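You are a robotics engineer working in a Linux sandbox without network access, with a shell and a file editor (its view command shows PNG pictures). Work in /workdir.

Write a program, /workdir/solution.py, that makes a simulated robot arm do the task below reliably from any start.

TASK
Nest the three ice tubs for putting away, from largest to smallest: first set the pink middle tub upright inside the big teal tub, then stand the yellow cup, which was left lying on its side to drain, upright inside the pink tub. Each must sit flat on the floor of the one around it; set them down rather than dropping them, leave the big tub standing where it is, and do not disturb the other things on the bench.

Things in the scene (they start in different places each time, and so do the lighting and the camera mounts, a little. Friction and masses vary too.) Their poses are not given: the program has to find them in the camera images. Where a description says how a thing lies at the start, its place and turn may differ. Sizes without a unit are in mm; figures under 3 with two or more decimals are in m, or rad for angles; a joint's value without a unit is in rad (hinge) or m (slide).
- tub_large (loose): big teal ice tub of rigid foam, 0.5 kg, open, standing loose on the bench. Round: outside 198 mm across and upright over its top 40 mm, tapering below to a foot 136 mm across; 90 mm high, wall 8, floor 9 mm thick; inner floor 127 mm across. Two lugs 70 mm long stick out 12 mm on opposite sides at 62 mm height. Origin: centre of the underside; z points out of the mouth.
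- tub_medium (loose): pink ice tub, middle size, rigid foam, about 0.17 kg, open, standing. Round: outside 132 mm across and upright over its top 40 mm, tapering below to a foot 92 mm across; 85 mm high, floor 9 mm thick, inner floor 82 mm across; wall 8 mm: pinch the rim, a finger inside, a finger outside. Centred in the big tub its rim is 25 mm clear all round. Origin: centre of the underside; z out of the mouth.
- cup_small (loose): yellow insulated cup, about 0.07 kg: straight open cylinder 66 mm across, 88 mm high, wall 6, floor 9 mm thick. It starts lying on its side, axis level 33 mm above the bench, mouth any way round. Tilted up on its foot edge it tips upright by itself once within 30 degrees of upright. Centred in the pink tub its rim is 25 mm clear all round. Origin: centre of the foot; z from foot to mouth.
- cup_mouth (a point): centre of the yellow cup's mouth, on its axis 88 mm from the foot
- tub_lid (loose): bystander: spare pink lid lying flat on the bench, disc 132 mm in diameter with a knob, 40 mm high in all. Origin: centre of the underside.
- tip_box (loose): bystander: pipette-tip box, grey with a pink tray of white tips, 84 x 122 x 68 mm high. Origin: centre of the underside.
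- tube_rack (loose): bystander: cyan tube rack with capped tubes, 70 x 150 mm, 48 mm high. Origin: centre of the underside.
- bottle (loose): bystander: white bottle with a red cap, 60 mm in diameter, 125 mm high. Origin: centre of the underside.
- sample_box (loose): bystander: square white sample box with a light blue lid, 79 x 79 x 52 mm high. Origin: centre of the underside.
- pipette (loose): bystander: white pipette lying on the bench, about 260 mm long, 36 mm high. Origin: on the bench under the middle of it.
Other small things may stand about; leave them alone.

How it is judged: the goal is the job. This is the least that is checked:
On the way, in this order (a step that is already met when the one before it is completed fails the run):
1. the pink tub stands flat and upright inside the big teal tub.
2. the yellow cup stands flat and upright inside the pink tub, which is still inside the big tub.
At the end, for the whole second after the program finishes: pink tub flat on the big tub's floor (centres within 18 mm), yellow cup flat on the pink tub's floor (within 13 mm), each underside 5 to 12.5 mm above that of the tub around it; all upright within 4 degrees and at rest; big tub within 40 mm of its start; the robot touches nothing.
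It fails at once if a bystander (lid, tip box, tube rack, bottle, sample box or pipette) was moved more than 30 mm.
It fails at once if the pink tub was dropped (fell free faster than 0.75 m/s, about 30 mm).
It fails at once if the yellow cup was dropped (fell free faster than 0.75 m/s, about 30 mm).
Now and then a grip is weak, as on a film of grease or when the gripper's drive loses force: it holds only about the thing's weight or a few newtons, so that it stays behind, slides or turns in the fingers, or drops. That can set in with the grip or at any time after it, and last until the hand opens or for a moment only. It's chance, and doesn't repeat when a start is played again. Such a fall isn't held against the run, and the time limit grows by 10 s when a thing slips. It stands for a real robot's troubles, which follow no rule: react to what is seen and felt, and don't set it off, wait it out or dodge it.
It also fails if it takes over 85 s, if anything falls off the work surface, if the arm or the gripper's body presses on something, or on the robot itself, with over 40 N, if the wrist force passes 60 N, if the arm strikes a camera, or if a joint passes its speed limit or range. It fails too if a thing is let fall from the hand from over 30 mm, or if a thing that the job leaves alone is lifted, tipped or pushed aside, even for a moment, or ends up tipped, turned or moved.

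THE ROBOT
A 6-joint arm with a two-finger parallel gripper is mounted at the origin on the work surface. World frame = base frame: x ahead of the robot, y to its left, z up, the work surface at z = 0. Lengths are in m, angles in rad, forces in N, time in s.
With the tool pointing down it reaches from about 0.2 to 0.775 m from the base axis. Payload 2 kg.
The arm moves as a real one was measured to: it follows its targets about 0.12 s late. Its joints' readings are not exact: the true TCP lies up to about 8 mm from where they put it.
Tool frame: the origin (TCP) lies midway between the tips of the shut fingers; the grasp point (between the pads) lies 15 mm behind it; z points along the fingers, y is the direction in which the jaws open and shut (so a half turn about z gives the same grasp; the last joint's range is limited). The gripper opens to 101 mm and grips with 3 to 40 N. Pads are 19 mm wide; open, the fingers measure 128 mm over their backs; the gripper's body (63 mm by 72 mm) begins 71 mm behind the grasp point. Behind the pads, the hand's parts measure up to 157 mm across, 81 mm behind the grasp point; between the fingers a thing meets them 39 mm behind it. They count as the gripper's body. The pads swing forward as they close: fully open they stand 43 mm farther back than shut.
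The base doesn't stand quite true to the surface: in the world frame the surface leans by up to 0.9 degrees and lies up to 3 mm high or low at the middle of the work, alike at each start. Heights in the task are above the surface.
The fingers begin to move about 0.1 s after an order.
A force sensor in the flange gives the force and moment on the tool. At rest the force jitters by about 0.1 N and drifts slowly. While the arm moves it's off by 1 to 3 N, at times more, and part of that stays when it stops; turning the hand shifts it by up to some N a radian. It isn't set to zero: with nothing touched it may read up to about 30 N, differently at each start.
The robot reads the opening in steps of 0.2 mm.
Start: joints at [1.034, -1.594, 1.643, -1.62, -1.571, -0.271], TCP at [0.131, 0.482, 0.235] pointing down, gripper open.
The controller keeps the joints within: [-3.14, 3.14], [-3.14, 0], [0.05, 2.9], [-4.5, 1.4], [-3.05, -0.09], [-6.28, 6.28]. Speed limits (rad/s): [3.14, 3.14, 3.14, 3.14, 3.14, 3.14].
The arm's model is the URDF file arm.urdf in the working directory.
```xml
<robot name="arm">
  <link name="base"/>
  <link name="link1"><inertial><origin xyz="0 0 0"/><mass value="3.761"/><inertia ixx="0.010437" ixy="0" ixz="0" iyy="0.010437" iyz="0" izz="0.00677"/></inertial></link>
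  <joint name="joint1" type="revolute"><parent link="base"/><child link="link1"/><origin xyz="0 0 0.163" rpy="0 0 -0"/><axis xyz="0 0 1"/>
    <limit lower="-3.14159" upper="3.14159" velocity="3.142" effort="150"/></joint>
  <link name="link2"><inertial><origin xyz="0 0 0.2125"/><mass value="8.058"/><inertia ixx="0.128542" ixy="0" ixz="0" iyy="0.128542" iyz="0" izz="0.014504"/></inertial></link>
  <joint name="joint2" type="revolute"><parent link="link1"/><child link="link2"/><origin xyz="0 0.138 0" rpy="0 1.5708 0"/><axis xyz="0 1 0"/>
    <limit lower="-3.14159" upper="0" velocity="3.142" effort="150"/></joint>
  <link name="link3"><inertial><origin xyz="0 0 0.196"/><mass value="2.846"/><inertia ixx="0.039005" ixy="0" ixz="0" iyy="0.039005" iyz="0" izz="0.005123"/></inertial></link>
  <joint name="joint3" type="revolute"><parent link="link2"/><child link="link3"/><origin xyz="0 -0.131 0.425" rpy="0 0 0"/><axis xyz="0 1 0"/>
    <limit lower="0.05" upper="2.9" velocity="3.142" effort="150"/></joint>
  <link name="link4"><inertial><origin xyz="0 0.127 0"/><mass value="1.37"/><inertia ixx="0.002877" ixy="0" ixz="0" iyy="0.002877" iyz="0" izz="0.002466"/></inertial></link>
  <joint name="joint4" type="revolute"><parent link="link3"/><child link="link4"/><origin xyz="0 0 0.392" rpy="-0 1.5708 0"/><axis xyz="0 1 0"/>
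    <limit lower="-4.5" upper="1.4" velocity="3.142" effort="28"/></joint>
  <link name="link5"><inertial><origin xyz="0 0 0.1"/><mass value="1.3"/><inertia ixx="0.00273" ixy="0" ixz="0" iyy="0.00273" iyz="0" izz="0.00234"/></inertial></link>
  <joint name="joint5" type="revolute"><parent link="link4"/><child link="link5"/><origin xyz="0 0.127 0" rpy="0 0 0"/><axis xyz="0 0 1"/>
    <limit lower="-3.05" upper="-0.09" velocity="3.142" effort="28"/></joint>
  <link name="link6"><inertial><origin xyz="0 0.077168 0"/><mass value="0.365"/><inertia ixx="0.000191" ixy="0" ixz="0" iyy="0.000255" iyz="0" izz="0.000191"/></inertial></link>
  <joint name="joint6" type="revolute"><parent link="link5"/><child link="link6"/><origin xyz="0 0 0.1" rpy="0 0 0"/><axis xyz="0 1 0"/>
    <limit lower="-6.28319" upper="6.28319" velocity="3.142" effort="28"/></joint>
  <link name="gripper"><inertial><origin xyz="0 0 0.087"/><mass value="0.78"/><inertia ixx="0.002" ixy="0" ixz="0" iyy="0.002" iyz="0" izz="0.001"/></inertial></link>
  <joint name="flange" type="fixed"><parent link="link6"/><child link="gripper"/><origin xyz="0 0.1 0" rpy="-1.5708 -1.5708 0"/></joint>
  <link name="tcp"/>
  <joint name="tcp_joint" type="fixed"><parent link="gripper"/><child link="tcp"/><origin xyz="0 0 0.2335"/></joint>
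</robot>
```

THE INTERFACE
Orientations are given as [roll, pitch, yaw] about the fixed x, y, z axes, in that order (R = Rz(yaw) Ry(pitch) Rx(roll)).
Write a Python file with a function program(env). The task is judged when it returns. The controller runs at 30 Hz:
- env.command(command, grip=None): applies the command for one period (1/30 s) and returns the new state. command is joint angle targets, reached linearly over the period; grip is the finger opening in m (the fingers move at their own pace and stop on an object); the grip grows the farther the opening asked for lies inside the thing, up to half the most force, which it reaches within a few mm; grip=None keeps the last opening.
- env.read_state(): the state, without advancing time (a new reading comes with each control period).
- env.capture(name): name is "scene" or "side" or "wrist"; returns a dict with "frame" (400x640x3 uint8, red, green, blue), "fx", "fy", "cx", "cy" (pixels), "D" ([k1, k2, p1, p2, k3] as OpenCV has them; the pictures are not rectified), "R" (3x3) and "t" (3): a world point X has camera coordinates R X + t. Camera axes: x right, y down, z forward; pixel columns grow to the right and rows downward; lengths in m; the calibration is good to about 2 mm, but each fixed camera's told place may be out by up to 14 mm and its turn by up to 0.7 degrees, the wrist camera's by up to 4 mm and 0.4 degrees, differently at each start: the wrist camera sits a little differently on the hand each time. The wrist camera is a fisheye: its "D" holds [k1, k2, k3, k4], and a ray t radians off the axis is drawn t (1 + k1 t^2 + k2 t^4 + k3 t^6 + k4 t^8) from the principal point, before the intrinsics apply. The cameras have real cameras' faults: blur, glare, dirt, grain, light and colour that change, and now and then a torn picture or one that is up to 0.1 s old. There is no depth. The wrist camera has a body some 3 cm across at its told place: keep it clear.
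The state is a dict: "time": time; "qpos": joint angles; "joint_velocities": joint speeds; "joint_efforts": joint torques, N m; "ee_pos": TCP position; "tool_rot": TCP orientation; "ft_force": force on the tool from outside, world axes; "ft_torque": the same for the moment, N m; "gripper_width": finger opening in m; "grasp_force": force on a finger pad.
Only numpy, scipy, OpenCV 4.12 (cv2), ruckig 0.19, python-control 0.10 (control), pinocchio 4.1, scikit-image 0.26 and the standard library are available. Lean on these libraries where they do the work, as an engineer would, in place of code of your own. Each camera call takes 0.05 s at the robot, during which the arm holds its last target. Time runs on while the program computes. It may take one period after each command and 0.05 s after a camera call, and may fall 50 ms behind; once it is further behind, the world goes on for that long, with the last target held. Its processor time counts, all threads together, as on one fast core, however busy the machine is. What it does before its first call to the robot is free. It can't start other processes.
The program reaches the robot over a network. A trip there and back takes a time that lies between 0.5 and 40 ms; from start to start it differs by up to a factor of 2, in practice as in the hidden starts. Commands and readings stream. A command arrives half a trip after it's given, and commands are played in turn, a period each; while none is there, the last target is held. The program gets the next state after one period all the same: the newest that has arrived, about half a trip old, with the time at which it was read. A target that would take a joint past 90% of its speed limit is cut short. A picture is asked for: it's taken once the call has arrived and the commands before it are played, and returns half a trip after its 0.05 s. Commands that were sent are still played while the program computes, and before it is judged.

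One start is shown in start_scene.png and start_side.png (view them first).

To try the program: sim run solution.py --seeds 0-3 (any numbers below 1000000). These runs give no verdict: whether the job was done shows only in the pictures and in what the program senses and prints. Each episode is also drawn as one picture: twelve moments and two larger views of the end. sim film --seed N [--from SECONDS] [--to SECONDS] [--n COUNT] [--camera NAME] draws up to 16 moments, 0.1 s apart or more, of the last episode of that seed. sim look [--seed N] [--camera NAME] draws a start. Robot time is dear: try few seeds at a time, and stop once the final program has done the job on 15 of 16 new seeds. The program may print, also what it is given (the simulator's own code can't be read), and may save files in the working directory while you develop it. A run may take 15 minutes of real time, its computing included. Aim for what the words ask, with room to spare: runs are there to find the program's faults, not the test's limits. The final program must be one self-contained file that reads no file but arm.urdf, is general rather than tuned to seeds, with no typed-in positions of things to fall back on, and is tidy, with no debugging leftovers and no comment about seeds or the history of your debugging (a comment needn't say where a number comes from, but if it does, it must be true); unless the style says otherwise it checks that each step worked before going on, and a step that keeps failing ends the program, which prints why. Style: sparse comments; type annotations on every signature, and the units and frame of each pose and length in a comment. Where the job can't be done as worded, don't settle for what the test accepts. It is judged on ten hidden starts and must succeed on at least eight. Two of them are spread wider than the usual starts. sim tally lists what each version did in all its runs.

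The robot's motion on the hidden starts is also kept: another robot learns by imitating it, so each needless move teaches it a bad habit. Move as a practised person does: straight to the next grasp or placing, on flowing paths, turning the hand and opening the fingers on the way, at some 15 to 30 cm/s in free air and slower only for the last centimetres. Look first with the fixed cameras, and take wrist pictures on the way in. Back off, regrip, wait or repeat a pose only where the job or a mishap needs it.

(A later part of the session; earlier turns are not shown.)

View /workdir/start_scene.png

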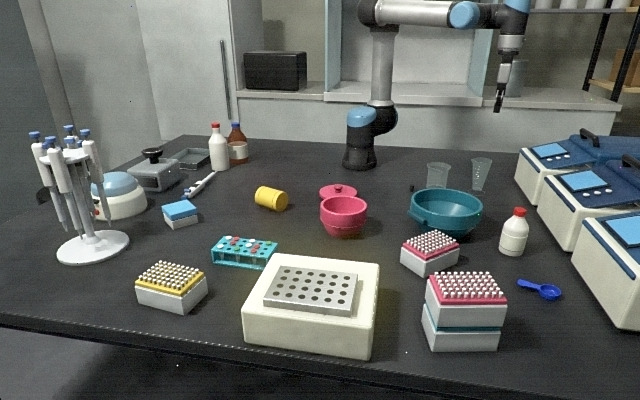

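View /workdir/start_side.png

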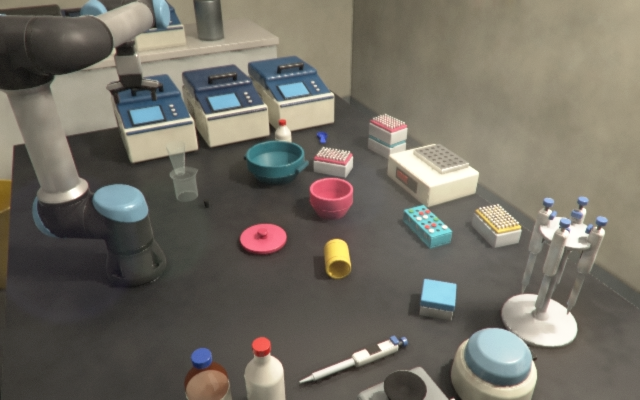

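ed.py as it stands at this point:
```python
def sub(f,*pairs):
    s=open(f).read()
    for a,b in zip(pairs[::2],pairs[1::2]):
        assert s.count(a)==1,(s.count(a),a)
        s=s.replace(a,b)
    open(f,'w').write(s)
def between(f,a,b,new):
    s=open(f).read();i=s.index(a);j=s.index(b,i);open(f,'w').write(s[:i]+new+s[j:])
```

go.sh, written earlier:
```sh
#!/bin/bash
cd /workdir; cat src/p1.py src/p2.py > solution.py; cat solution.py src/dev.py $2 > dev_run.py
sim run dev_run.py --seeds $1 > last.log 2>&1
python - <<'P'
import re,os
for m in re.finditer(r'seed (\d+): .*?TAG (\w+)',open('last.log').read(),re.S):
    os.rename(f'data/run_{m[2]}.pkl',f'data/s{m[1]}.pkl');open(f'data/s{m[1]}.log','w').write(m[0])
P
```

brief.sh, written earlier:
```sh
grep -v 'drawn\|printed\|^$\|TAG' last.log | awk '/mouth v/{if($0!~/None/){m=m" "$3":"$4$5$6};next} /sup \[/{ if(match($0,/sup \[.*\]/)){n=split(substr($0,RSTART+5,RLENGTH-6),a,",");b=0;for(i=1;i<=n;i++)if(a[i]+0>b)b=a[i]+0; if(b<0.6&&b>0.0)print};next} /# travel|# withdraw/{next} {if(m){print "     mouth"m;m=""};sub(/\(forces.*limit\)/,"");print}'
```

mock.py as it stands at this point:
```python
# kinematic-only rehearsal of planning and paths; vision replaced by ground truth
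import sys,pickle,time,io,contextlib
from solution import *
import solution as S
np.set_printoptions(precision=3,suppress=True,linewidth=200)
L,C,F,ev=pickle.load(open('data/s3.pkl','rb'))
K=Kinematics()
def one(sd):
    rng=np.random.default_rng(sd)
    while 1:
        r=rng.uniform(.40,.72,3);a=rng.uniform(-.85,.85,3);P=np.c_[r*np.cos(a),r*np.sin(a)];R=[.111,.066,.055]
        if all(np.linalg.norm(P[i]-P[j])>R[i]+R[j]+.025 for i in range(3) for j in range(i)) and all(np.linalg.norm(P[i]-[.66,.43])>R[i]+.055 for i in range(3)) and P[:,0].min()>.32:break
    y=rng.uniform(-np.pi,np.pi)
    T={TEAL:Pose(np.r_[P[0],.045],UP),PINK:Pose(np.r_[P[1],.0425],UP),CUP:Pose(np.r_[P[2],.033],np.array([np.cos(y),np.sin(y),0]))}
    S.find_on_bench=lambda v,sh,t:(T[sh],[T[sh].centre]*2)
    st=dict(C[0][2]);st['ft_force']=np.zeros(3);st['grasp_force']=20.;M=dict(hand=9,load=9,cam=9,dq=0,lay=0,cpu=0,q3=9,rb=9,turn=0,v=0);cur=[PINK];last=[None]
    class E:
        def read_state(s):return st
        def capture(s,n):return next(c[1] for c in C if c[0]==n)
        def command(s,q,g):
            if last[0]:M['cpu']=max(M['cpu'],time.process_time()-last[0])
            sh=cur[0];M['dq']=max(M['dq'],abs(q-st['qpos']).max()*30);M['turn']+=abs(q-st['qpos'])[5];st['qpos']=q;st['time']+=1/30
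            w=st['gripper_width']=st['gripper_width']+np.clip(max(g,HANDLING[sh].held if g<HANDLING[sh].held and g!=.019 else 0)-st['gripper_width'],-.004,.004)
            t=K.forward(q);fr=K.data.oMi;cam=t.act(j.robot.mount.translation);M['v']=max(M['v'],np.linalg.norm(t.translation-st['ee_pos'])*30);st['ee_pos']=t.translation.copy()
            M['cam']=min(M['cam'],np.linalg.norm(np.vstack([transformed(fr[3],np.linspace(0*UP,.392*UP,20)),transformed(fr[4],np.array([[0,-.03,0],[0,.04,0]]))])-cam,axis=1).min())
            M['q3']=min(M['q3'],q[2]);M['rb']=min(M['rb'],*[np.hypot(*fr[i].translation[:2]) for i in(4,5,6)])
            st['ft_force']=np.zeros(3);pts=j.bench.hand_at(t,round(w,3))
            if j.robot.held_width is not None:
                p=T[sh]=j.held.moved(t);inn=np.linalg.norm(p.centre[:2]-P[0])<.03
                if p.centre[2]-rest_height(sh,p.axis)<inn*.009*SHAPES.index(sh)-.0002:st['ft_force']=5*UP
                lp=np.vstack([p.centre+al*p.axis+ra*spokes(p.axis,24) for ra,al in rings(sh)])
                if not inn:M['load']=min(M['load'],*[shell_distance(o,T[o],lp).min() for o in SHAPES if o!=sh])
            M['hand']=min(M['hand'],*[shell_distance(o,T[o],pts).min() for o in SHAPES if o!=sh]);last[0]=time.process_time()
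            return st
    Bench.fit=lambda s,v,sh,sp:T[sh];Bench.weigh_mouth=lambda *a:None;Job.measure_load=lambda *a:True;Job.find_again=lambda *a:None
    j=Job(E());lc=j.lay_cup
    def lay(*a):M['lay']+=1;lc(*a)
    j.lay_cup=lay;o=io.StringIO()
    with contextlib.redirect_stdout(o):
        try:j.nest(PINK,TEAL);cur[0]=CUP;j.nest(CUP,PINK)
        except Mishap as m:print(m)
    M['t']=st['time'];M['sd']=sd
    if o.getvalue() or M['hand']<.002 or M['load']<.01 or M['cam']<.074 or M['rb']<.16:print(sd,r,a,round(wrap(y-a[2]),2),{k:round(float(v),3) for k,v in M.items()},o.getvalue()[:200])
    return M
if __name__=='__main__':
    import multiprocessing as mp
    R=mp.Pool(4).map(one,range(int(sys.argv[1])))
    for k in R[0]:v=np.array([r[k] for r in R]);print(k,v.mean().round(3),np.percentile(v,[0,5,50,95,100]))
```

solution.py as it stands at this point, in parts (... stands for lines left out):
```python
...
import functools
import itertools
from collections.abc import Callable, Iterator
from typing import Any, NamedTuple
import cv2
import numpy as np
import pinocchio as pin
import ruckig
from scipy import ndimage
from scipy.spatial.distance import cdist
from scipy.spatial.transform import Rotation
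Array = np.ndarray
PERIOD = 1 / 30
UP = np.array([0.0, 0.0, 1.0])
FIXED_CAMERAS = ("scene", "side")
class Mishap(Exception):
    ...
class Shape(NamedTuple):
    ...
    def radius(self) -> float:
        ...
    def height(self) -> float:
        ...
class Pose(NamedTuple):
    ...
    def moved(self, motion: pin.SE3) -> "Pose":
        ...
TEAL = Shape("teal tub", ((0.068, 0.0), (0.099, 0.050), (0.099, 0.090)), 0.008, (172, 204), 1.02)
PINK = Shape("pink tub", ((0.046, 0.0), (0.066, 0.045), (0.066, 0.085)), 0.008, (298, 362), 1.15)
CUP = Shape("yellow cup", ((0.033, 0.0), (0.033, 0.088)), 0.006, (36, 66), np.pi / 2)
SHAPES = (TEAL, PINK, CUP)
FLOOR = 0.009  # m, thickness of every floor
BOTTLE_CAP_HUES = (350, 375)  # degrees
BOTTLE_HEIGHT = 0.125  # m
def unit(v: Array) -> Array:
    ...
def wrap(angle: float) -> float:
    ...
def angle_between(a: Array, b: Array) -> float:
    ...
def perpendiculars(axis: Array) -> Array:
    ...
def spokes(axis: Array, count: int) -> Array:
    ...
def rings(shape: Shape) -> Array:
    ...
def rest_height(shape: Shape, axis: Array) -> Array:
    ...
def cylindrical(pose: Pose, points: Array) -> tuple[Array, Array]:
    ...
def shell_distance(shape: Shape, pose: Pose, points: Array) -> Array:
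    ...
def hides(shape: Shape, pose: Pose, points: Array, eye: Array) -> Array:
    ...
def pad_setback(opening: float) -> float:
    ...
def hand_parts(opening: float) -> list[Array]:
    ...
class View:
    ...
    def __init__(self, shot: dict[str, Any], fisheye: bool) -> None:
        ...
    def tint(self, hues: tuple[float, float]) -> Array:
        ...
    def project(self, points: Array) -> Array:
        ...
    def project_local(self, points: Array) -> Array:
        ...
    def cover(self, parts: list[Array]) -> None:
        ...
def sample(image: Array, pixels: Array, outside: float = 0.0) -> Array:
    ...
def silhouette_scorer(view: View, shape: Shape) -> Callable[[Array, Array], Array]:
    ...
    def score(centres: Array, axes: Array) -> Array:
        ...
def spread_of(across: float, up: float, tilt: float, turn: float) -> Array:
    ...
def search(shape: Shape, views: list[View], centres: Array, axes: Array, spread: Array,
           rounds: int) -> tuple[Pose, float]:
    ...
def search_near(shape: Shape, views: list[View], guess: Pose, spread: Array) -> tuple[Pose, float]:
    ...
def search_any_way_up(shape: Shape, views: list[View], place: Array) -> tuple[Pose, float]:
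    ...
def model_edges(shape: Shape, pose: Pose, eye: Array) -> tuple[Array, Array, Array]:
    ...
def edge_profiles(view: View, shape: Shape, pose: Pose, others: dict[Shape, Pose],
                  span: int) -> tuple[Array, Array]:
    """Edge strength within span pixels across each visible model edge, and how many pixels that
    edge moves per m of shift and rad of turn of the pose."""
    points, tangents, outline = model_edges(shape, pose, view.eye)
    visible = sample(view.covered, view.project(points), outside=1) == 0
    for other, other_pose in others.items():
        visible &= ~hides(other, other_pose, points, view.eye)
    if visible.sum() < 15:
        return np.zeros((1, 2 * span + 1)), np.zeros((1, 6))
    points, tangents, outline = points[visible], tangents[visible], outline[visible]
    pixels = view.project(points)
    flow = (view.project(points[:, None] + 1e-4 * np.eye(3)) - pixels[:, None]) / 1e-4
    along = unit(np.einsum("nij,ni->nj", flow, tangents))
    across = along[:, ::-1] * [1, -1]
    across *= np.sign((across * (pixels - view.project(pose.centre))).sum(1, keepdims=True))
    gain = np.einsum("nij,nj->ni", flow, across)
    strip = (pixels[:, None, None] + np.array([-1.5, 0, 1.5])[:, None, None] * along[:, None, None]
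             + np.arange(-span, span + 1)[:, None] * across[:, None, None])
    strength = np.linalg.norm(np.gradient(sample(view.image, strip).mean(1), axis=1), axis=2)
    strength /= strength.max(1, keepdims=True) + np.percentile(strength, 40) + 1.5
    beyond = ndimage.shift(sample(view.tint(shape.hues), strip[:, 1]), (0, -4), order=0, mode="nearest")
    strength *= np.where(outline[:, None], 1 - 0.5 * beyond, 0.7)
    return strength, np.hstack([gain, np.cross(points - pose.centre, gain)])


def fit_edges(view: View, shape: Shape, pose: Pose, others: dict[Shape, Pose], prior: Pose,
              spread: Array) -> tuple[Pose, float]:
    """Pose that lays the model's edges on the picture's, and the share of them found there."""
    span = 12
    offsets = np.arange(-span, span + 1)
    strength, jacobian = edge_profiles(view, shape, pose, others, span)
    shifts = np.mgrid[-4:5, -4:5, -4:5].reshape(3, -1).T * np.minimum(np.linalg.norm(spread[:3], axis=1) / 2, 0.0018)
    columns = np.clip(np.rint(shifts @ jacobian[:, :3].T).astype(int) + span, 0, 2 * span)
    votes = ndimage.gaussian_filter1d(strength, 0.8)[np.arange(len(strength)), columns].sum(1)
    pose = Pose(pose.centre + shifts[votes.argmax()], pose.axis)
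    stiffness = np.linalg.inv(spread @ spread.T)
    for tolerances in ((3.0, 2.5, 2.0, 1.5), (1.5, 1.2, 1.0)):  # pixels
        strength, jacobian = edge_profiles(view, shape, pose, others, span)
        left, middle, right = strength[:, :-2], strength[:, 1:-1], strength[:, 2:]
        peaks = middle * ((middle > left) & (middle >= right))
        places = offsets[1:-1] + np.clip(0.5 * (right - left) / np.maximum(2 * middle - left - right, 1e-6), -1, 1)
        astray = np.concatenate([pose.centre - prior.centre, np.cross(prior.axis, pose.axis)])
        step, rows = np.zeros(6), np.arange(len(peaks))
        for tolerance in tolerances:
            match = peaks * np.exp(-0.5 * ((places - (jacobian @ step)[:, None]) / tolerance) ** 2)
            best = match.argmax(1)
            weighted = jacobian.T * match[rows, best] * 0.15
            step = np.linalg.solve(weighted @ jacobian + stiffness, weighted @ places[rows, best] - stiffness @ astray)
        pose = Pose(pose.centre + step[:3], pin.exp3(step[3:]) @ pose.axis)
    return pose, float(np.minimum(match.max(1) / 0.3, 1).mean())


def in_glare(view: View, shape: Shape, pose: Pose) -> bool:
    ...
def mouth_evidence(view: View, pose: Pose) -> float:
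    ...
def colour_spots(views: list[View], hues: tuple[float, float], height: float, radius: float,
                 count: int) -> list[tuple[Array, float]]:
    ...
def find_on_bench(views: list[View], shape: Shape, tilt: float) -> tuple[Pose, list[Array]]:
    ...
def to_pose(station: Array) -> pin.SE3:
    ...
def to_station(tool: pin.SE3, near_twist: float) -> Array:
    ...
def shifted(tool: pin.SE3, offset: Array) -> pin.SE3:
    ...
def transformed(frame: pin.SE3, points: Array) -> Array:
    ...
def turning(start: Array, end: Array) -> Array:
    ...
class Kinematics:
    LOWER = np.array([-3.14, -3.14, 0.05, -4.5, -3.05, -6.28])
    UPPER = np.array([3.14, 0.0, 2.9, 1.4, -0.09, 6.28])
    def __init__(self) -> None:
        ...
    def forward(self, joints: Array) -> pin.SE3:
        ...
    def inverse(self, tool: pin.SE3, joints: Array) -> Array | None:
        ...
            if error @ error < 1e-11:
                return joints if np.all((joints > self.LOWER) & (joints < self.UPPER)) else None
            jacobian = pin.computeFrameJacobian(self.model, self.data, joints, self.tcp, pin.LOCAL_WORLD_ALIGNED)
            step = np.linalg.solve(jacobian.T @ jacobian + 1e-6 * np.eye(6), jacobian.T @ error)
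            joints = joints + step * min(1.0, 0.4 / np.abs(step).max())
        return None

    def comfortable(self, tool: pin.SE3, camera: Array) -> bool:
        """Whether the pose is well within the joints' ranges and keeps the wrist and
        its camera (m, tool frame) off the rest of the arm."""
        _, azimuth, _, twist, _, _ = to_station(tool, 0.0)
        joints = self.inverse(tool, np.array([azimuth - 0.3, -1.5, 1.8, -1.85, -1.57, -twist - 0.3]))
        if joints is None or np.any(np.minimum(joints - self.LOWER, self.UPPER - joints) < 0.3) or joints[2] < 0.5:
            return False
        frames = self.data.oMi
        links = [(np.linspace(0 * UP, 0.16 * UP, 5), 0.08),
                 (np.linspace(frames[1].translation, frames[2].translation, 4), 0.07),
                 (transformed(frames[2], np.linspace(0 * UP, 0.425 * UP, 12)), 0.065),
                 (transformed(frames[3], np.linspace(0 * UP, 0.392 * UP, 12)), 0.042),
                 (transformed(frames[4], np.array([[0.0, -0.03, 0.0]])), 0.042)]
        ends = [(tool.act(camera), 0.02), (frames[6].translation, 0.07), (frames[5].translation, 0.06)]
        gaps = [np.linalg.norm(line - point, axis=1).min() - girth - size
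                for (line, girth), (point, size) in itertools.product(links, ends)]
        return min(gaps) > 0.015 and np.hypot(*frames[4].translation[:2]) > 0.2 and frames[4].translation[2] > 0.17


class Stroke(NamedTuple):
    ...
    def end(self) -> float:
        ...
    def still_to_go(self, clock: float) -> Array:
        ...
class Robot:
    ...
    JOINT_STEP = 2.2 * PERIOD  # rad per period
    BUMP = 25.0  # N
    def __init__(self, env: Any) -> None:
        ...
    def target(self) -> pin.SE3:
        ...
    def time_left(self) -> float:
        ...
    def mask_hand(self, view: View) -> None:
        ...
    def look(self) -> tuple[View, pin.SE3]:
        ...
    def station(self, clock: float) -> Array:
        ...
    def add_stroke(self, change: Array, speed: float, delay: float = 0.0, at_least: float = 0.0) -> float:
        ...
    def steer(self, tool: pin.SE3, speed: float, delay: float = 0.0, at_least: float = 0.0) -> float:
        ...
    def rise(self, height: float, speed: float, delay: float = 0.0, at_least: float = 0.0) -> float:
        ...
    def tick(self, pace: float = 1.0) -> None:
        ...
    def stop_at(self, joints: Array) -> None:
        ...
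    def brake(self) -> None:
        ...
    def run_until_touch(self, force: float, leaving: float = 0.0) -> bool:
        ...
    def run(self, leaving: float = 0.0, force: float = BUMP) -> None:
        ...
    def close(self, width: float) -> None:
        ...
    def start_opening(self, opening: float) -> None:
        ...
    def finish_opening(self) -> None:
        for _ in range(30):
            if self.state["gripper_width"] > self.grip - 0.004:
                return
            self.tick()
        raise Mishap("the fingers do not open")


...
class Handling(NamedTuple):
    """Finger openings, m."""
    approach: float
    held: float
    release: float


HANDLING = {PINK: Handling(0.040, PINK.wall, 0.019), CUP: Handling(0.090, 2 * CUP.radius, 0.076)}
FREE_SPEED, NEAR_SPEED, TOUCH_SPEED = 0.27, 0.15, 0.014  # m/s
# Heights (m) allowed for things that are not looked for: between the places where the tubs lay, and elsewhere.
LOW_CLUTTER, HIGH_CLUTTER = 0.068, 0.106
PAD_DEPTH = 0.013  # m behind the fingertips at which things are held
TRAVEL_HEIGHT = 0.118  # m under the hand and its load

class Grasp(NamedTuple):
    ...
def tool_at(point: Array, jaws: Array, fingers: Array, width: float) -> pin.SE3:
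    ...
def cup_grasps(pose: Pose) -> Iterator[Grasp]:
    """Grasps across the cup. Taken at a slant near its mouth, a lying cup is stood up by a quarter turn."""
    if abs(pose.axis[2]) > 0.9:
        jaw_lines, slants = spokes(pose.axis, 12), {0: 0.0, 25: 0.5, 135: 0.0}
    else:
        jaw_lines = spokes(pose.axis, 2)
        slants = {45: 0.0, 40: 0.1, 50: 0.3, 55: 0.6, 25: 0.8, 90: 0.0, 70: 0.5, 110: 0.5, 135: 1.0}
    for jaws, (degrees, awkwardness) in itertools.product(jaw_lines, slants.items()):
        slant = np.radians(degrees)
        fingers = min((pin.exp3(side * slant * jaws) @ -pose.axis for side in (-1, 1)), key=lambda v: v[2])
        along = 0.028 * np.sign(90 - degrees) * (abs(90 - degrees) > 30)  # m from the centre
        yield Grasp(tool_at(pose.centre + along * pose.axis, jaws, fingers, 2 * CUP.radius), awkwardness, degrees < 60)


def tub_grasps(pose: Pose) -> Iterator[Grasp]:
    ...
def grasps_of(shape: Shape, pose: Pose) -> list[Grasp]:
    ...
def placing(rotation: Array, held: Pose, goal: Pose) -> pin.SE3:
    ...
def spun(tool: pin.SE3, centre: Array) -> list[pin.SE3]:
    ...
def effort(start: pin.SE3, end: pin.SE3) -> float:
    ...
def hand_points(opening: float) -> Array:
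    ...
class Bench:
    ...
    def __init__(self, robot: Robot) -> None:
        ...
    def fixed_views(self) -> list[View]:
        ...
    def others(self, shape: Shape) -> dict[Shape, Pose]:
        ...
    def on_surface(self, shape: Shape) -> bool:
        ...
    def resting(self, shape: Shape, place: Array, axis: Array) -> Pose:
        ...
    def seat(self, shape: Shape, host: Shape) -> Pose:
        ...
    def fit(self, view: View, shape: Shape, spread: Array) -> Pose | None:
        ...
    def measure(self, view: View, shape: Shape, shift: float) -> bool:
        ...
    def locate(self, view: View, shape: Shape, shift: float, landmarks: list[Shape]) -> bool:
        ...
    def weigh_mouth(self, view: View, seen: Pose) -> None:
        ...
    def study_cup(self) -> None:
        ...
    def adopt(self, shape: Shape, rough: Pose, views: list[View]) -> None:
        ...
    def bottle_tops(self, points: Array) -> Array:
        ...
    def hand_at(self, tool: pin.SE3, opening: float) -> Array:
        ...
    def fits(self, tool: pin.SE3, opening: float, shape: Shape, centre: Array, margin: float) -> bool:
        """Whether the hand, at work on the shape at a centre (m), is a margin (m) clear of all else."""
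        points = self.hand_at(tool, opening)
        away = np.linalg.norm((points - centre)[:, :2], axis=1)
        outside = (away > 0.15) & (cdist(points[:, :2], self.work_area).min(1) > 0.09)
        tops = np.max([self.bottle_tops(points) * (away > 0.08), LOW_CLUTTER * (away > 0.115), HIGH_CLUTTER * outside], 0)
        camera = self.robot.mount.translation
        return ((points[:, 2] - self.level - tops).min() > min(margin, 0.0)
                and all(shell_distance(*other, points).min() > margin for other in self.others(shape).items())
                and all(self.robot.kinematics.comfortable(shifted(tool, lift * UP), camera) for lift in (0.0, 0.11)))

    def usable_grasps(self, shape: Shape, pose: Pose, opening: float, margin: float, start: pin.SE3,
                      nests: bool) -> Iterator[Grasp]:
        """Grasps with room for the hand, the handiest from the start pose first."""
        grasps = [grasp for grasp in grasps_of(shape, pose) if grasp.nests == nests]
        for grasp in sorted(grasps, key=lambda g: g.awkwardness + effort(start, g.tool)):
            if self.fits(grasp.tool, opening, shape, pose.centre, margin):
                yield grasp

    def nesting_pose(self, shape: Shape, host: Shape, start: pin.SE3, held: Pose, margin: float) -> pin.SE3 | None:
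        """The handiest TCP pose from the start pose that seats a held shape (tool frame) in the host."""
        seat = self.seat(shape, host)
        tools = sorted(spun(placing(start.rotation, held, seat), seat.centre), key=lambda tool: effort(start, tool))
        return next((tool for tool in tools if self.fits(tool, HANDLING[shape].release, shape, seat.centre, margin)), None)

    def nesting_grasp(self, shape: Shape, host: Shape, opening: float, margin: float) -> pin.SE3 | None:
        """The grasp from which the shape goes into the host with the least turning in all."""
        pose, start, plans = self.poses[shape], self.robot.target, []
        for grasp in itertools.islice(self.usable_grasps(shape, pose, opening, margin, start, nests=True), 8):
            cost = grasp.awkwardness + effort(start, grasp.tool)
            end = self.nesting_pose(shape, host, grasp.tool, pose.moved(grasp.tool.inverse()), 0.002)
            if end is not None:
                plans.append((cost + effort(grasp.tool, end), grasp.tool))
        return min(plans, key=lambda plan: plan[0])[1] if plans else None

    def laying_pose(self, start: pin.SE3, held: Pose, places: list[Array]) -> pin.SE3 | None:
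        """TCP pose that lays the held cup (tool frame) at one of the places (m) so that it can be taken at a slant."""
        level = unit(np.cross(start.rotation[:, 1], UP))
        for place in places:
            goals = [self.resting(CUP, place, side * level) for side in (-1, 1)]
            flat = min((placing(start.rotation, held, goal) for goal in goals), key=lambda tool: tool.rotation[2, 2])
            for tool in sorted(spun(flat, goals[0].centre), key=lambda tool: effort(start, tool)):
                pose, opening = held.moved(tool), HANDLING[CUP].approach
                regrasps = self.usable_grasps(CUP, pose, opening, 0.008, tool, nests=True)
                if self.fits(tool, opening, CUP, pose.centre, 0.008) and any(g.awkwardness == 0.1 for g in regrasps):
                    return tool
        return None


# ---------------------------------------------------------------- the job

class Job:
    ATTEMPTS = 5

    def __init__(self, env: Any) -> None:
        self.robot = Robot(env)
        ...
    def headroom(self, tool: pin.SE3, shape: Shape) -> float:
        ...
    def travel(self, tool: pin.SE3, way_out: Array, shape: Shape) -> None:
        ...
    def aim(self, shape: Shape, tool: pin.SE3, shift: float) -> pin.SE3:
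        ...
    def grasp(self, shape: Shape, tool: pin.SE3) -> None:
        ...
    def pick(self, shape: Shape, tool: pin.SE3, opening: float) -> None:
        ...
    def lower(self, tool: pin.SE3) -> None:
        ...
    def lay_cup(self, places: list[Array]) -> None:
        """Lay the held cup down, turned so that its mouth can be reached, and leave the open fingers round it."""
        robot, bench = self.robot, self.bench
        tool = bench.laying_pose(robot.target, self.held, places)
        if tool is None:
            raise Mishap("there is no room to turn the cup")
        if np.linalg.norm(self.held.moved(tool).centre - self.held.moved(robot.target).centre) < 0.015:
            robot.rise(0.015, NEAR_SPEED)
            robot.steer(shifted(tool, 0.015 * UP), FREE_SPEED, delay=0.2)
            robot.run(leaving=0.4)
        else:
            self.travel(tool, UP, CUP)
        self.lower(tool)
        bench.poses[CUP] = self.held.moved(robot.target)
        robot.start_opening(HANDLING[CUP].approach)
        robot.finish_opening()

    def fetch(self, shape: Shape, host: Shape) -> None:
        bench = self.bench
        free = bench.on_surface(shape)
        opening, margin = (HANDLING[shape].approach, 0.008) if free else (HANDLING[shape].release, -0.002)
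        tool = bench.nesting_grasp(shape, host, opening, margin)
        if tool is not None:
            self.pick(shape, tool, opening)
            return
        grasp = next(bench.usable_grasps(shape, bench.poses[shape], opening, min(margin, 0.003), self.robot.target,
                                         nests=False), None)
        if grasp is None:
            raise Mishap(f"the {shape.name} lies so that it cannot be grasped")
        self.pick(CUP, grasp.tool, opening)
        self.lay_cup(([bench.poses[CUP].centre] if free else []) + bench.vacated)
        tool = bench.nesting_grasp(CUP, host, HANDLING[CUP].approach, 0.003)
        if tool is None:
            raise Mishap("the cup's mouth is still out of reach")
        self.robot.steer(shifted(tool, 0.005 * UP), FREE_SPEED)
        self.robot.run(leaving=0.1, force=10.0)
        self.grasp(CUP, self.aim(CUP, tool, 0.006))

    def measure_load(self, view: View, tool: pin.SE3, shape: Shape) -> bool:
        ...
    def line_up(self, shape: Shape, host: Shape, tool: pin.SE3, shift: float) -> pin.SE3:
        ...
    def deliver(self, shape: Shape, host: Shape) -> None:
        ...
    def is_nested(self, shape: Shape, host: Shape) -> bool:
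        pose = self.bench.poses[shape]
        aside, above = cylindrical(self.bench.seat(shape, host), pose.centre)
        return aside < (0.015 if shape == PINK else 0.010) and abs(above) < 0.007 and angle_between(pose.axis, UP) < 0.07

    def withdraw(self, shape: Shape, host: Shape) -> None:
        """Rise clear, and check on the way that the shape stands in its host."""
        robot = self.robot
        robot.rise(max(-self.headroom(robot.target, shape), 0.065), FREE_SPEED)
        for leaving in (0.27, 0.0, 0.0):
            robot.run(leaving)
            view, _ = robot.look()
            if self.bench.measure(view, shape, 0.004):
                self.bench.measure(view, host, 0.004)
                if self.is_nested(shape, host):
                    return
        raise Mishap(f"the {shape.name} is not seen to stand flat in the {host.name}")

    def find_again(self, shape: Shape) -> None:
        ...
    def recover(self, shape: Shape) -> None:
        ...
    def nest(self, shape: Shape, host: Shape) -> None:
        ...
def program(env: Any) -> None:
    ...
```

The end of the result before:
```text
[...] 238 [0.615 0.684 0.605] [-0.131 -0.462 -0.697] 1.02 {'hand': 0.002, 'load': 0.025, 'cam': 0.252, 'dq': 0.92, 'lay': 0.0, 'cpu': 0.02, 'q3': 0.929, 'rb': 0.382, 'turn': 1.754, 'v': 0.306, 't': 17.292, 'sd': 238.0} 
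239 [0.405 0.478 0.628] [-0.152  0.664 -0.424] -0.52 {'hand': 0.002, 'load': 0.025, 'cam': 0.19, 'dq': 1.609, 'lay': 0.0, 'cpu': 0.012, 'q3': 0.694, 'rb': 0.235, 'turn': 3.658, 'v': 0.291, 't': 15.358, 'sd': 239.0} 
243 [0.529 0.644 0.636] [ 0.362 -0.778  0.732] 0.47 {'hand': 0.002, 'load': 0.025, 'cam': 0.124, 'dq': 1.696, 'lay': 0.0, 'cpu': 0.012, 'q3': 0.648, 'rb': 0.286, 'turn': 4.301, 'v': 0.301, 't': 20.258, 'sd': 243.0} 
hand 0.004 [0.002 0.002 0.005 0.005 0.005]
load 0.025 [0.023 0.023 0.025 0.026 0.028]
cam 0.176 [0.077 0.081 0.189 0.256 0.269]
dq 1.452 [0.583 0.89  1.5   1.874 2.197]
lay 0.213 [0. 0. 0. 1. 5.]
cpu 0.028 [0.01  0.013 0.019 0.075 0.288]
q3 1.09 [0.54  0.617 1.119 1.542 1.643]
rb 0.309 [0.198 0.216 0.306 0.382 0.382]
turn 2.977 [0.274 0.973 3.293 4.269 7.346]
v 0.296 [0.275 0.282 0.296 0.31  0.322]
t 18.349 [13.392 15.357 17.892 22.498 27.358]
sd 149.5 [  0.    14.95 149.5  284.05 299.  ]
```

```bash
cd /workdir; python - <<'E' 2>&1
from ed import *
f='src/p2.py'
sub(f,"any(g.awkwardness == 0.1 for g in regrasps)","len(list(regrasps)) >= 3","2 * CUP.radius, 0.076)","2 * CUP.radius, 0.074)","> self.grip - 0.004","> self.grip - 0.003")
sub('mock.py',"M['hand']<.002","M['hand']<.001")
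E
cat src/p1.py src/p2.py > solution.py; OMP_NUM_THREADS=1 python mock.py 800 2>&1 | tail -40; for s in 0 10 12-13; do ./go.sh $s; bash brief.sh; done; tail -3 last.log
```

```text
120 [0.574 0.519 0.713] [ 0.246 -0.794 -0.048] -0.92 {'hand': 0.005, 'load': 0.028, 'cam': 0.146, 'dq': 1.826, 'lay': 1.0, 'cpu': 0.013, 'q3': 0.05, 'rb': 0.382, 'turn': 3.506, 'v': 0.282, 't': 17.225, 'sd': 120.0} yellow cup, attempt 1: the path leaves the arm's reach
yellow cup, attempt 2: the path leaves the arm's reach
yellow cup, attempt 3: the path leaves the arm's reach
yellow cup, attempt 4: the path lea
624 [0.524 0.565 0.719] [ 0.517  0.003 -0.688] 0.11 {'hand': 0.005, 'load': 0.028, 'cam': 0.153, 'dq': 2.027, 'lay': 1.0, 'cpu': 0.042, 'q3': 0.05, 'rb': 0.382, 'turn': 3.423, 'v': 0.302, 't': 17.358, 'sd': 624.0} yellow cup, attempt 1: the path leaves the arm's reach
yellow cup, attempt 2: the path leaves the arm's reach
yellow cup, attempt 3: the path leaves the arm's reach
yellow cup, attempt 4: the path lea
581 [0.595 0.699 0.435] [-0.437  0.269 -0.658] 0.1 {'hand': -0.002, 'load': 0.026, 'cam': 0.13, 'dq': 1.746, 'lay': 1.0, 'cpu': 0.017, 'q3': 1.219, 'rb': 0.291, 'turn': 4.089, 'v': 0.303, 't': 20.958, 'sd': 581.0} 
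hand 0.005 [-0.002  0.002  0.005  0.005  0.005]
load 0.025 [0.023 0.023 0.025 0.026 0.028]
cam 0.176 [0.08  0.082 0.188 0.256 0.262]
dq 1.454 [0.567 0.893 1.535 1.832 2.197]
lay 0.188 [0. 0. 0. 1. 1.]
cpu 0.02 [0.009 0.013 0.019 0.032 0.055]
q3 1.012 [0.05  0.499 1.027 1.515 1.643]
rb 0.3 [0.191 0.213 0.296 0.382 0.382]
turn 3.04 [0.262 0.867 3.288 5.056 6.533]
v 0.296 [0.273 0.281 0.296 0.31  0.322]
t 18.408 [14.158 15.492 17.992 22.362 28.425]
sd 399.5 [  0.    39.95 399.5  759.05 799.  ]
seed 0: ran (19.47 s, 0.68 s of it while the program computed)
  peaks : {'wrist_N': 9.41, 'joint_speed': 0.51}
    #  1.63 v3 pink tub [0.4222 0.2949 0.0396] d[ 14.6 -10.1  -2.9] tilt 0.0 da 0.0 sup [0.53, 0.51, 0.51, 0.36, 0.24, 0.19, 0.15, 0.51]
    #  2.22 v4 pink tub [0.422  0.2947 0.0382] d[-0.2 -0.2 -1.4] tilt 0.0 da 0.0 sup [0.52, 0.54, 0.53, 0.53, 0.52, 0.53, 0.54, 0.53]
    # grasp 2.22-3.28 [ 0.51  0.73  0.05  0.06 -0.    0.  ] w 0.0090 f 17.3
    # lower 7.24-8.34 [ 0.53 -0.62  0.06  0.1   0.01 -0.  ] contact at 2.6 mm
    #  8.51 v5 yellow cup [ 0.4897 -0.124   0.0324] d[ 9.   0.9 -0.6] tilt 90.0 da 3.3 sup [0.55, 0.55, 0.55, 0.55, 0.36, 0.27, 0.44, 0.56]
    #  8.56 v6 yellow cup [ 0.4897 -0.1234  0.0323] d[ 9.   1.6 -0.7] tilt 90.0 da 0.8 sup [0.56, 0.28, 0.56, 0.56, 0.39, 0.33, 0.41, 0.49]
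    #  10.67 v8 yellow cup [ 0.4897 -0.1263  0.0333] d[ 8.9 -1.4  0.3] tilt 90.0 da 2.8 sup [0.54, 0.54, 0.54, 0.3, 0.28, 0.3, 0.44, 0.48]
     mouth v1:0.07(-1,0.035, v0:1.83(1,0.189, v3:0.65(1,0.069, v4:1.80(1,0.123, v5:0.33(-1,0.017,
    # grasp 11.29-12.32 [ 0.5  -0.24  0.01 -0.57 -0.79  0.  ] w 0.0644 f 26.8
    # lower 15.38-16.84 [ 0.53 -0.72  0.07 -0.61  0.8   0.  ] contact at -3.4 mm
    #  17.73 v12 yellow cup [ 0.4037 -0.3658  0.0572] d[ 1.2 -1.  -2.9] tilt 0.5 da 0.5 sup [0.46, 0.47, 0.46, 0.49, 0.48, 0.45, 0.47, 0.46]
    #  17.78 v12 pink tub [ 0.4025 -0.3649  0.0538] d[-0.  -0.1  0.9] tilt 0.6 da 0.2 sup [0.51, 0.44, 0.51, 0.51, 0.52, 0.5, 0.51, 0.51]
    #  18.18 v13 yellow cup [ 0.403  -0.3697  0.0579] d[-0.7 -3.9  0.7] tilt 0.4 da 0.3 sup [0.47, 0.44, 0.45, 0.48, 0.47, 0.49, 0.45, 0.48]
    Done: the three tubs are nested.
1 run
seed 10: ran (19.45 s, 0.3 s of it while the program computed)
  peaks : {'wrist_N': 14.79, 'joint_speed': 0.55}
    # grasp 2.28-3.38 [ 0.56  0.71  0.05  0.08 -0.    0.  ] w 0.0076 f 16.7
    # lower 6.54-7.81 [ 0.48 -0.27  0.06  0.01  0.01 -0.01] contact at 0.4 mm
     mouth v1:-0.49(-1,0.125, v2:1.02(-1,0.021, v0:0.45(1,0.1, v3:1.89(1,0.133, v4:2.00(1,0.152, v8:1.15(1,0.193, v9:1.42(1,0.152,
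    # grasp 11.60-12.63 [ 0.65 -0.17  0.01 -1.79 -0.79 -0.  ] w 0.0647 f 22.5
    # lower 15.72-17.05 [ 0.49 -0.36  0.07 -1.87  0.79  0.  ] contact at -1.3 mm
     mouth v12:2.00(1,0.251,
    Done: the three tubs are nested.
1 run
seed 12: ran (20.25 s, 0.42 s of it while the program computed)
  peaks : {'wrist_N': 8.29, 'joint_speed': 0.5}
    # grasp 2.40-3.47 [ 0.64  0.72  0.06  0.07 -0.    0.  ] w 0.0088 f 16.9
    # lower 7.31-8.46 [ 0.65 -0.33  0.07  0.07  0.01 -0.01] contact at 2.4 mm
     mouth v1:0.79(1,0.085, v0:1.51(-1,0.014, v3:0.22(-1,0.034, v4:0.15(-1,0.029, v8:0.49(1,0.225, v9:1.01(1,0.2,
    # grasp 11.37-12.40 [ 0.67  0.09  0.01 -0.2  -0.    0.  ] w 0.0644 f 24.6
    # lower 13.27-14.03 [ 0.67  0.09  0.01 -0.99  0.   -0.  ] contact at 0.8 mm
    # lay_cup 12.40-14.37 [ 0.67  0.09  0.01 -0.99  0.   -0.  ] 
    #  17.18 v10 yellow cup [0.6614 0.0519 0.0364] d[-3.3 -7.9  3.1] tilt 90.0 da 23.2 sup [0.36, 0.59, 0.42, 0.41, 0.37, 0.44, 0.48, 0.36]
     mouth v10:0.14(1,0.07,
    # grasp 17.18-18.41 [ 0.67  0.07  0.02 -3.7  -0.79 -0.  ] w 0.0644 f 22.7
    yellow cup, attempt 1: the path leaves the arm's reach
    yellow cup, attempt 2: the path leaves the arm's reach
    yellow cup, attempt 3: the path leaves the arm's reach
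    yellow cup, attempt 4: the path leaves the arm's reach
    yellow cup, attempt 5: the path leaves the arm's reach
    Stopped: the yellow cup could not be put into the pink tub.
seed 13: ran (19.42 s, 0.36 s of it while the program computed)
  peaks : {'wrist_N': 14.81, 'joint_speed': 0.54}
    # grasp 2.88-3.98 [ 0.48  0.28  0.05  0.11 -0.   -0.  ] w 0.0078 f 19.1
    # lower 6.70-7.77 [ 0.5  -0.43  0.06  0.03  0.02  0.01] contact at 3.0 mm
     mouth v2:-0.64(1,0.026, v3:0.64(1,0.101, v6:2.00(-1,0.018, v8:0.51(1,0.096, v9:0.75(1,0.087,
    # grasp 11.57-12.57 [ 0.57  0.19  0.01 -1.76 -0.79  0.  ] w 0.0646 f 23.1
    # lower 15.65-17.02 [ 0.51 -0.28  0.07 -1.82  0.81  0.  ] contact at -1.7 mm
     mouth v12:2.00(1,0.373,
    Done: the three tubs are nested.
2 run
seed 12 drawn, picture: /workdir/pics/film_43_12.png
seed 13 drawn, picture: /workdir/pics/film_43_13.png
2 run
```

```bash
cd /workdir; python - <<'E' 2>&1
from ed import *
f='src/p2.py'
between(f,"    def usable_grasps","    def nesting_grasp",'''    def passable(self, start: pin.SE3, end: pin.SE3) -> bool:
        """Whether the arm stays comfortable on its way over the clutter between two TCP poses."""
        first = to_station(start, self.robot.goal[3])
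        path = np.linspace(first, to_station(end, first[3]), 9)[1:-1]
        path[:, 2] = TRAVEL_HEIGHT + 0.04
        return all(self.robot.kinematics.comfortable(to_pose(station), self.robot.mount.translation, 0.3)
                   for station in path)

    def usable_grasps(self, shape: Shape, opening: float, margin: float, nests: bool) -> Iterator[Grasp]:
        """Grasps that leave the hand a margin (m) at an opening (m), the handiest first."""
        pose, start = self.poses[shape], self.robot.target
        grasps = [grasp for grasp in grasps_of(shape, pose) if grasp.nests == nests]
        for grasp in sorted(grasps, key=lambda g: g.awkwardness + effort(start, g.tool)):
            if self.fits(grasp.tool, opening, shape, pose.centre, margin) and self.passable(start, grasp.tool):
                yield grasp

    def nesting_pose(self, shape: Shape, host: Shape, start: pin.SE3, held: Pose, margin: float) -> pin.SE3 | None:
        """The handiest TCP pose from the start pose that seats a held shape (tool frame) in the host."""
        seat = self.seat(shape, host)
        for tool in sorted(spun(placing(start.rotation, held, seat), seat.centre), key=lambda t: effort(start, t)):
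            if self.fits(tool, HANDLING[shape].release, shape, seat.centre, margin) and self.passable(start, tool):
                return tool
        return None

''')
sub(f,"self.usable_grasps(shape, pose, opening, margin, start, nests=True), 8)","self.usable_grasps(shape, opening, margin, nests=True), 4)",
'''        grasp = next(bench.usable_grasps(shape, bench.poses[shape], opening, min(margin, 0.003), self.robot.target,
                                         nests=False), None)''','''        grasp = next(bench.usable_grasps(shape, opening, min(margin, 0.003), nests=False), None)''',
'''    def comfortable(self, tool: pin.SE3, camera: Array) -> bool:
        """Whether the pose is well within the joints' ranges and keeps the wrist and
        its camera (m, tool frame) off the rest of the arm."""''','''    def comfortable(self, tool: pin.SE3, camera: Array, reserve: float) -> bool:
        """Whether the TCP pose leaves each joint a reserve (rad) of its range and keeps the wrist
        and its camera (m, tool frame) off the rest of the arm."""''',
"< 0.3) or joints[2] < 0.5:","< reserve):",
"shifted(tool, lift * UP), camera) for lift in (0.0, 0.11)))","shifted(tool, lift * UP), camera, 0.45) for lift in (0.0, 0.12)))",
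'''        yield Grasp(tool_at(pose.centre + along * pose.axis, jaws, fingers, 2 * CUP.radius), awkwardness, degrees < 60)
''','''        tool = tool_at(pose.centre + along * pose.axis, jaws, fingers, 2 * CUP.radius)
        camera_at_mouth = tool.rotation[:, 0] @ pose.axis > 0.5
        yield Grasp(tool, awkwardness + 4.0 * camera_at_mouth, degrees < 60)
''',
'''        self.robot.steer(shifted(tool, 0.005 * UP), FREE_SPEED)
        self.robot.run(leaving=0.1, force=10.0)
        self.grasp(CUP, self.aim(CUP, tool, 0.006))
''','''        if angle_between(tool.rotation[:, 1], self.robot.target.rotation[:, 1]) < 0.2:
            self.robot.steer(shifted(tool, 0.005 * UP), FREE_SPEED)
            self.robot.run(leaving=0.15, force=10.0)
            self.grasp(CUP, self.aim(CUP, tool, 0.006))
        else:
            self.pick(CUP, tool, HANDLING[CUP].approach)
''',
"abs(above) < 0.007","above < 0.006",
"if self.bench.measure(view, shape, 0.004):","if self.bench.locate(view, shape, 0.004, []):")
between(f,"    def laying_pose","# ---------------------------------------------------------------- the job",'''    def can_regrasp(self, tool: pin.SE3, held: Pose) -> bool:
        """Whether the held cup (tool frame) can be laid down at a TCP pose and then taken at a slant."""
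        pose = held.moved(tool)
        slanted = min((grasp for grasp in cup_grasps(pose) if grasp.nests), key=lambda grasp: grasp.awkwardness)
        return all(self.fits(hand, HANDLING[CUP].approach, CUP, pose.centre, 0.010) for hand in (slanted.tool, tool))

    def laying_pose(self, start: pin.SE3, held: Pose, places: list[Array]) -> pin.SE3 | None:
        """TCP pose that lays the held cup (tool frame) at the first of the places (m) where it can be regrasped."""
        level = unit(np.cross(start.rotation[:, 1], UP))
        for place in places:
            goals = [self.resting(CUP, place, side * level) for side in (-1, 1)]
            flat = min((placing(start.rotation, held, goal) for goal in goals), key=lambda tool: tool.rotation[2, 2])
            tools = spun(flat, goals[0].centre)
            roomy = ndimage.minimum_filter1d([int(self.can_regrasp(tool, held)) for tool in tools], 3, mode="wrap")
            for tool in sorted(itertools.compress(tools, roomy), key=lambda t: effort(start, t)):
                if self.passable(start, tool):
                    return tool
        return None


''')
sub(f,'''        if np.linalg.norm(self.held.moved(tool).centre - self.held.moved(robot.target).centre) < 0.015:
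''','''        centre = self.held.moved(tool).centre
        sweep = np.linspace(robot.goal, to_station(tool, robot.goal[3]), 7)
        if (np.linalg.norm(centre - self.held.moved(robot.target).centre) < 0.015
                and all(bench.fits(to_pose(station), HANDLING[CUP].held, CUP, centre, 0.008) for station in sweep)):
''')
f='src/p1.py'
sub(f,'''                  span: int) -> tuple[Array, Array]:
    """Edge strength within span pixels across each visible model edge, and how many pixels that
    edge moves per m of shift and rad of turn of the pose."""''','''                  span: int) -> tuple[Array, Array, float]:
    """Edge strength within span pixels across each visible model edge, how many pixels that edge
    moves per m of shift and rad of turn of the pose, and the share of the edges lost in glare."""''',
"np.zeros((1, 6))\n","np.zeros((1, 6)), 0.0\n",
"    return strength, np.hstack([gain, np.cross(points - pose.centre, gain)])\n",
"    burnt = sample(view.burnt, strip[:, 1, span - 4:span + 5]).all(1).mean()\n    return strength, np.hstack([gain, np.cross(points - pose.centre, gain)]), burnt\n",
"    strength, jacobian = edge_profiles(view, shape, pose, others, span)\n    shifts","    strength, jacobian, _ = edge_profiles(view, shape, pose, others, span)\n    shifts",
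"        strength, jacobian = edge","        strength, jacobian, burnt = edge",
"/ 0.3, 1).mean())","/ 0.3, 1).mean() / (1 - 0.6 * burnt))")
E
cat src/p1.py src/p2.py > solution.py; OMP_NUM_THREADS=1 python mock.py 1000 2>&1 | tail -40;  ./go.sh 12; bash brief.sh; ./go.sh 14-20; bash brief.sh
```

```text
hand 0.005 [0.002 0.004 0.005 0.005 0.005]
load 0.025 [0.023 0.023 0.025 0.026 0.028]
cam 0.171 [0.08  0.08  0.188 0.25  0.261]
dq 1.483 [0.639 0.913 1.5   1.824 2.2  ]
lay 0.238 [0. 0. 0. 1. 1.]
cpu 0.036 [0.012 0.02  0.033 0.057 0.073]
q3 1.102 [0.535 0.653 1.108 1.538 1.643]
rb 0.32 [0.203 0.244 0.32  0.382 0.382]
turn 3.386 [0.224 1.091 3.466 5.371 6.805]
v 0.296 [0.273 0.28  0.296 0.31  0.322]
t 18.577 [14.158 15.592 18.242 22.558 27.092]
sd 499.5 [  0.    49.95 499.5  949.05 999.  ]
seed 12: ran (23.89 s, 0.2 s of it while the program computed)
  peaks : {'wrist_N': 11.43, 'joint_speed': 0.48}
    # grasp 2.39-3.46 [ 0.64  0.71  0.06  0.07 -0.    0.  ] w 0.0088 f 16.9
    # lower 7.25-8.38 [ 0.65 -0.33  0.07  0.07  0.01 -0.01] contact at 1.9 mm
     mouth v1:0.79(1,0.085, v0:1.51(-1,0.014, v3:0.20(-1,0.035, v4:0.15(-1,0.029, v8:0.22(-1,0.035, v9:0.22(-1,0.042,
    # grasp 12.07-13.10 [0.66 0.09 0.01 2.94 0.   0.  ] w 0.0644 f 24.0
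    # lower 14.17-14.93 [ 0.66  0.09  0.01  1.89  0.   -0.  ] contact at 1.0 mm
    # lay_cup 13.10-15.27 [ 0.66  0.09  0.01  1.89  0.   -0.  ] 
    # grasp 16.59-17.26 [ 0.67  0.07  0.02  1.91 -0.78 -0.  ] w 0.0644 f 23.9
    # lower 20.35-21.48 [ 0.67 -0.45  0.07  1.91  0.78 -0.  ] contact at 1.7 mm
     mouth v13:2.00(1,0.267,
    Done: the three tubs are nested.
1 run
seed 14: ran (21.73 s, 0.28 s of it while the program computed)
  peaks : {'wrist_N': 13.62, 'joint_speed': 0.44}
    # grasp 4.94-6.01 [ 0.64 -0.49  0.06  0.1  -0.    0.  ] w 0.0090 f 17.5
    # lower 9.56-10.76 [ 0.61  0.45  0.06  0.21  0.02 -0.  ] contact at 1.1 mm
     mouth v1:-0.17(1,0.041, v2:0.35(1,0.067, v4:0.80(1,0.121, v8:0.36(1,0.083, v9:1.07(1,0.113,
    # grasp 14.32-15.35 [ 0.53 -0.08  0.01  0.96 -0.79  0.  ] w 0.0644 f 26.0
    # lower 18.43-19.33 [0.61 0.33 0.07 0.81 0.75 0.  ] contact at 5.3 mm
     mouth v12:2.00(1,0.418,
    Done: the three tubs are nested.
seed 15: ran (23.38 s, 0.47 s of it while the program computed)
  peaks : {'wrist_N': 9.63, 'joint_speed': 0.55}
    # grasp 4.62-5.68 [ 0.62 -0.37  0.06 -0.02 -0.    0.  ] w 0.0088 f 17.2
    # lower 7.97-9.14 [ 0.52  0.03  0.07  0.1   0.01 -0.01] contact at 1.5 mm
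     mouth v1:-0.41(1,0.037, v2:0.20(1,0.076, v0:-0.05(1,0.047,
    # grasp 11.91-12.94 [ 0.61  0.45  0.01 -0.17 -0.79  0.  ] w 0.0646 f 24.3
    yellow cup, attempt 1: it slipped out of the fingers
     mouth v13:0.33(-1,0.04, v14:0.31(1,0.107,
    # find_again 14.44-15.01 [ 0.61  0.45  0.11 -0.17 -0.78  0.  ] Pose(centre=array([0.5594, 0.2715, 0.0322]), axis=array([-0.962 , -0.2731,  0.0001]))
    # grasp 15.76-16.79 [ 0.61  0.45  0.01 -0.18 -0.79 -0.  ] w 0.0647 f 24.0
    # lower 19.88-20.98 [ 0.52 -0.08  0.07 -0.17  0.79  0.  ] contact at 1.9 mm
     mouth v20:2.00(1,0.215,
    Done: the three tubs are nested.
seed 16: ran (19.69 s, 0.28 s of it while the program computed)
  peaks : {'wrist_N': 7.05, 'joint_speed': 0.53}
    # grasp 2.92-4.03 [ 0.5   0.31  0.06  0.08 -0.   -0.  ] w 0.0084 f 18.1
    # lower 7.08-8.18 [ 0.49 -0.64  0.07 -0.01  0.02  0.01] contact at 2.5 mm
    #  8.32 v5 yellow cup [ 0.5261 -0.0388  0.0328] d[-13.5 -15.7  -0.2] tilt 90.0 da 2.5 sup [0.54, 0.57, 0.41, 0.38, 0.38, 0.56, 0.58, 0.35]
     mouth v1:0.48(1,0.137, v0:0.61(-1,0.037, v3:0.07(-1,0.047, v4:-0.49(-1,0.082, v6:1.02(1,0.15,
    # grasp 11.90-12.90 [ 0.54 -0.09  0.02  2.42 -0.79 -0.  ] w 0.0644 f 22.4
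    # lower 15.99-17.29 [ 0.5  -0.54  0.07  2.35  0.79  0.  ] contact at -1.1 mm
     mouth v12:2.00(1,0.346,
    Done: the three tubs are nested.
seed 17: ran (21.81 s, 0.33 s of it while the program computed)
  peaks : {'wrist_N': 7.57, 'joint_speed': 0.56}
    # grasp 4.96-6.06 [ 0.55 -0.68  0.06 -0.1  -0.    0.  ] w 0.0086 f 18.8
    # lower 9.17-10.30 [ 0.59  0.12  0.07 -0.12  0.01 -0.01] contact at 2.0 mm
     mouth v1:-0.17(1,0.04, v0:-0.50(1,0.021, v3:1.86(1,0.189, v4:1.09(1,0.093, v8:0.00(1,0.05, v9:0.39(1,0.068,
    # grasp 14.12-15.15 [ 0.47  0.4   0.01  1.94 -0.79 -0.  ] w 0.0646 f 22.8
    # lower 18.24-19.41 [ 0.59 -0.01  0.07  1.83  0.78  0.  ] contact at 1.3 mm
     mouth v12:2.00(1,0.217,
    Done: the three tubs are nested.
seed 18: ran (20.53 s, 0.27 s of it while the program computed)
  peaks : {'wrist_N': 13.03, 'joint_speed': 0.56}
    # grasp 4.70-5.80 [ 0.62 -0.45  0.06  0.06 -0.   -0.  ] w 0.0078 f 19.6
    # lower 8.28-9.28 [ 0.57 -0.01  0.07  0.14  0.02  0.01] contact at 3.9 mm
     mouth v1:0.20(1,0.062, v2:-0.37(1,0.023, v0:0.66(1,0.078, v5:1.35(-1,0.025,
    # grasp 12.73-13.77 [ 0.69  0.58  0.01 -1.79 -0.79 -0.  ] w 0.0644 f 25.6
    # lower 16.87-18.13 [ 0.57  0.13  0.07 -1.86  0.81  0.  ] contact at -0.2 mm
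     mouth v12:2.00(1,0.145,
    Done: the three tubs are nested.
seed 19: ran (23.38 s, 0.26 s of it while the program computed)
  peaks : {'wrist_N': 7.43, 'joint_speed': 0.53}
    # grasp 5.30-6.37 [ 0.53 -0.91  0.05  0.13 -0.   -0.  ] w 0.0088 f 16.7
    # lower 10.99-12.09 [0.64 0.6  0.06 0.19 0.01 0.01] contact at 2.5 mm
     mouth v1:0.92(1,0.247, v0:1.17(-1,0.026, v3:0.26(1,0.218,
    # grasp 15.73-16.77 [ 0.52  0.03  0.01  2.6  -0.79  0.  ] w 0.0646 f 22.6
    # lower 19.82-20.98 [0.65 0.68 0.07 2.48 0.79 0.  ] contact at 0.7 mm
     mouth v12:2.00(1,0.39,
    Done: the three tubs are nested.
seed 20: ran (20.89 s, 0.28 s of it while the program computed)
  peaks : {'wrist_N': 10.6, 'joint_speed': 0.35}
    # grasp 4.88-5.97 [ 0.5  -0.73  0.06 -0.06 -0.   -0.  ] w 0.0082 f 18.4
    # lower 8.87-10.03 [ 0.54  0.06  0.07 -0.06  0.    0.01] contact at 1.6 mm
     mouth v2:-1.06(-1,0.238, v3:2.00(1,0.157, v4:2.00(1,0.203, v8:0.31(1,0.092,
    # grasp 13.01-14.04 [ 0.55  0.63  0.01  0.48 -0.61 -0.  ] w 0.0644 f 24.8
    # lower 17.26-18.49 [ 0.55  0.13  0.08  1.5   0.95 -0.  ] contact at 0.1 mm
     mouth v12:1.09(1,0.331,
    Done: the three tubs are nested.
7 run
```

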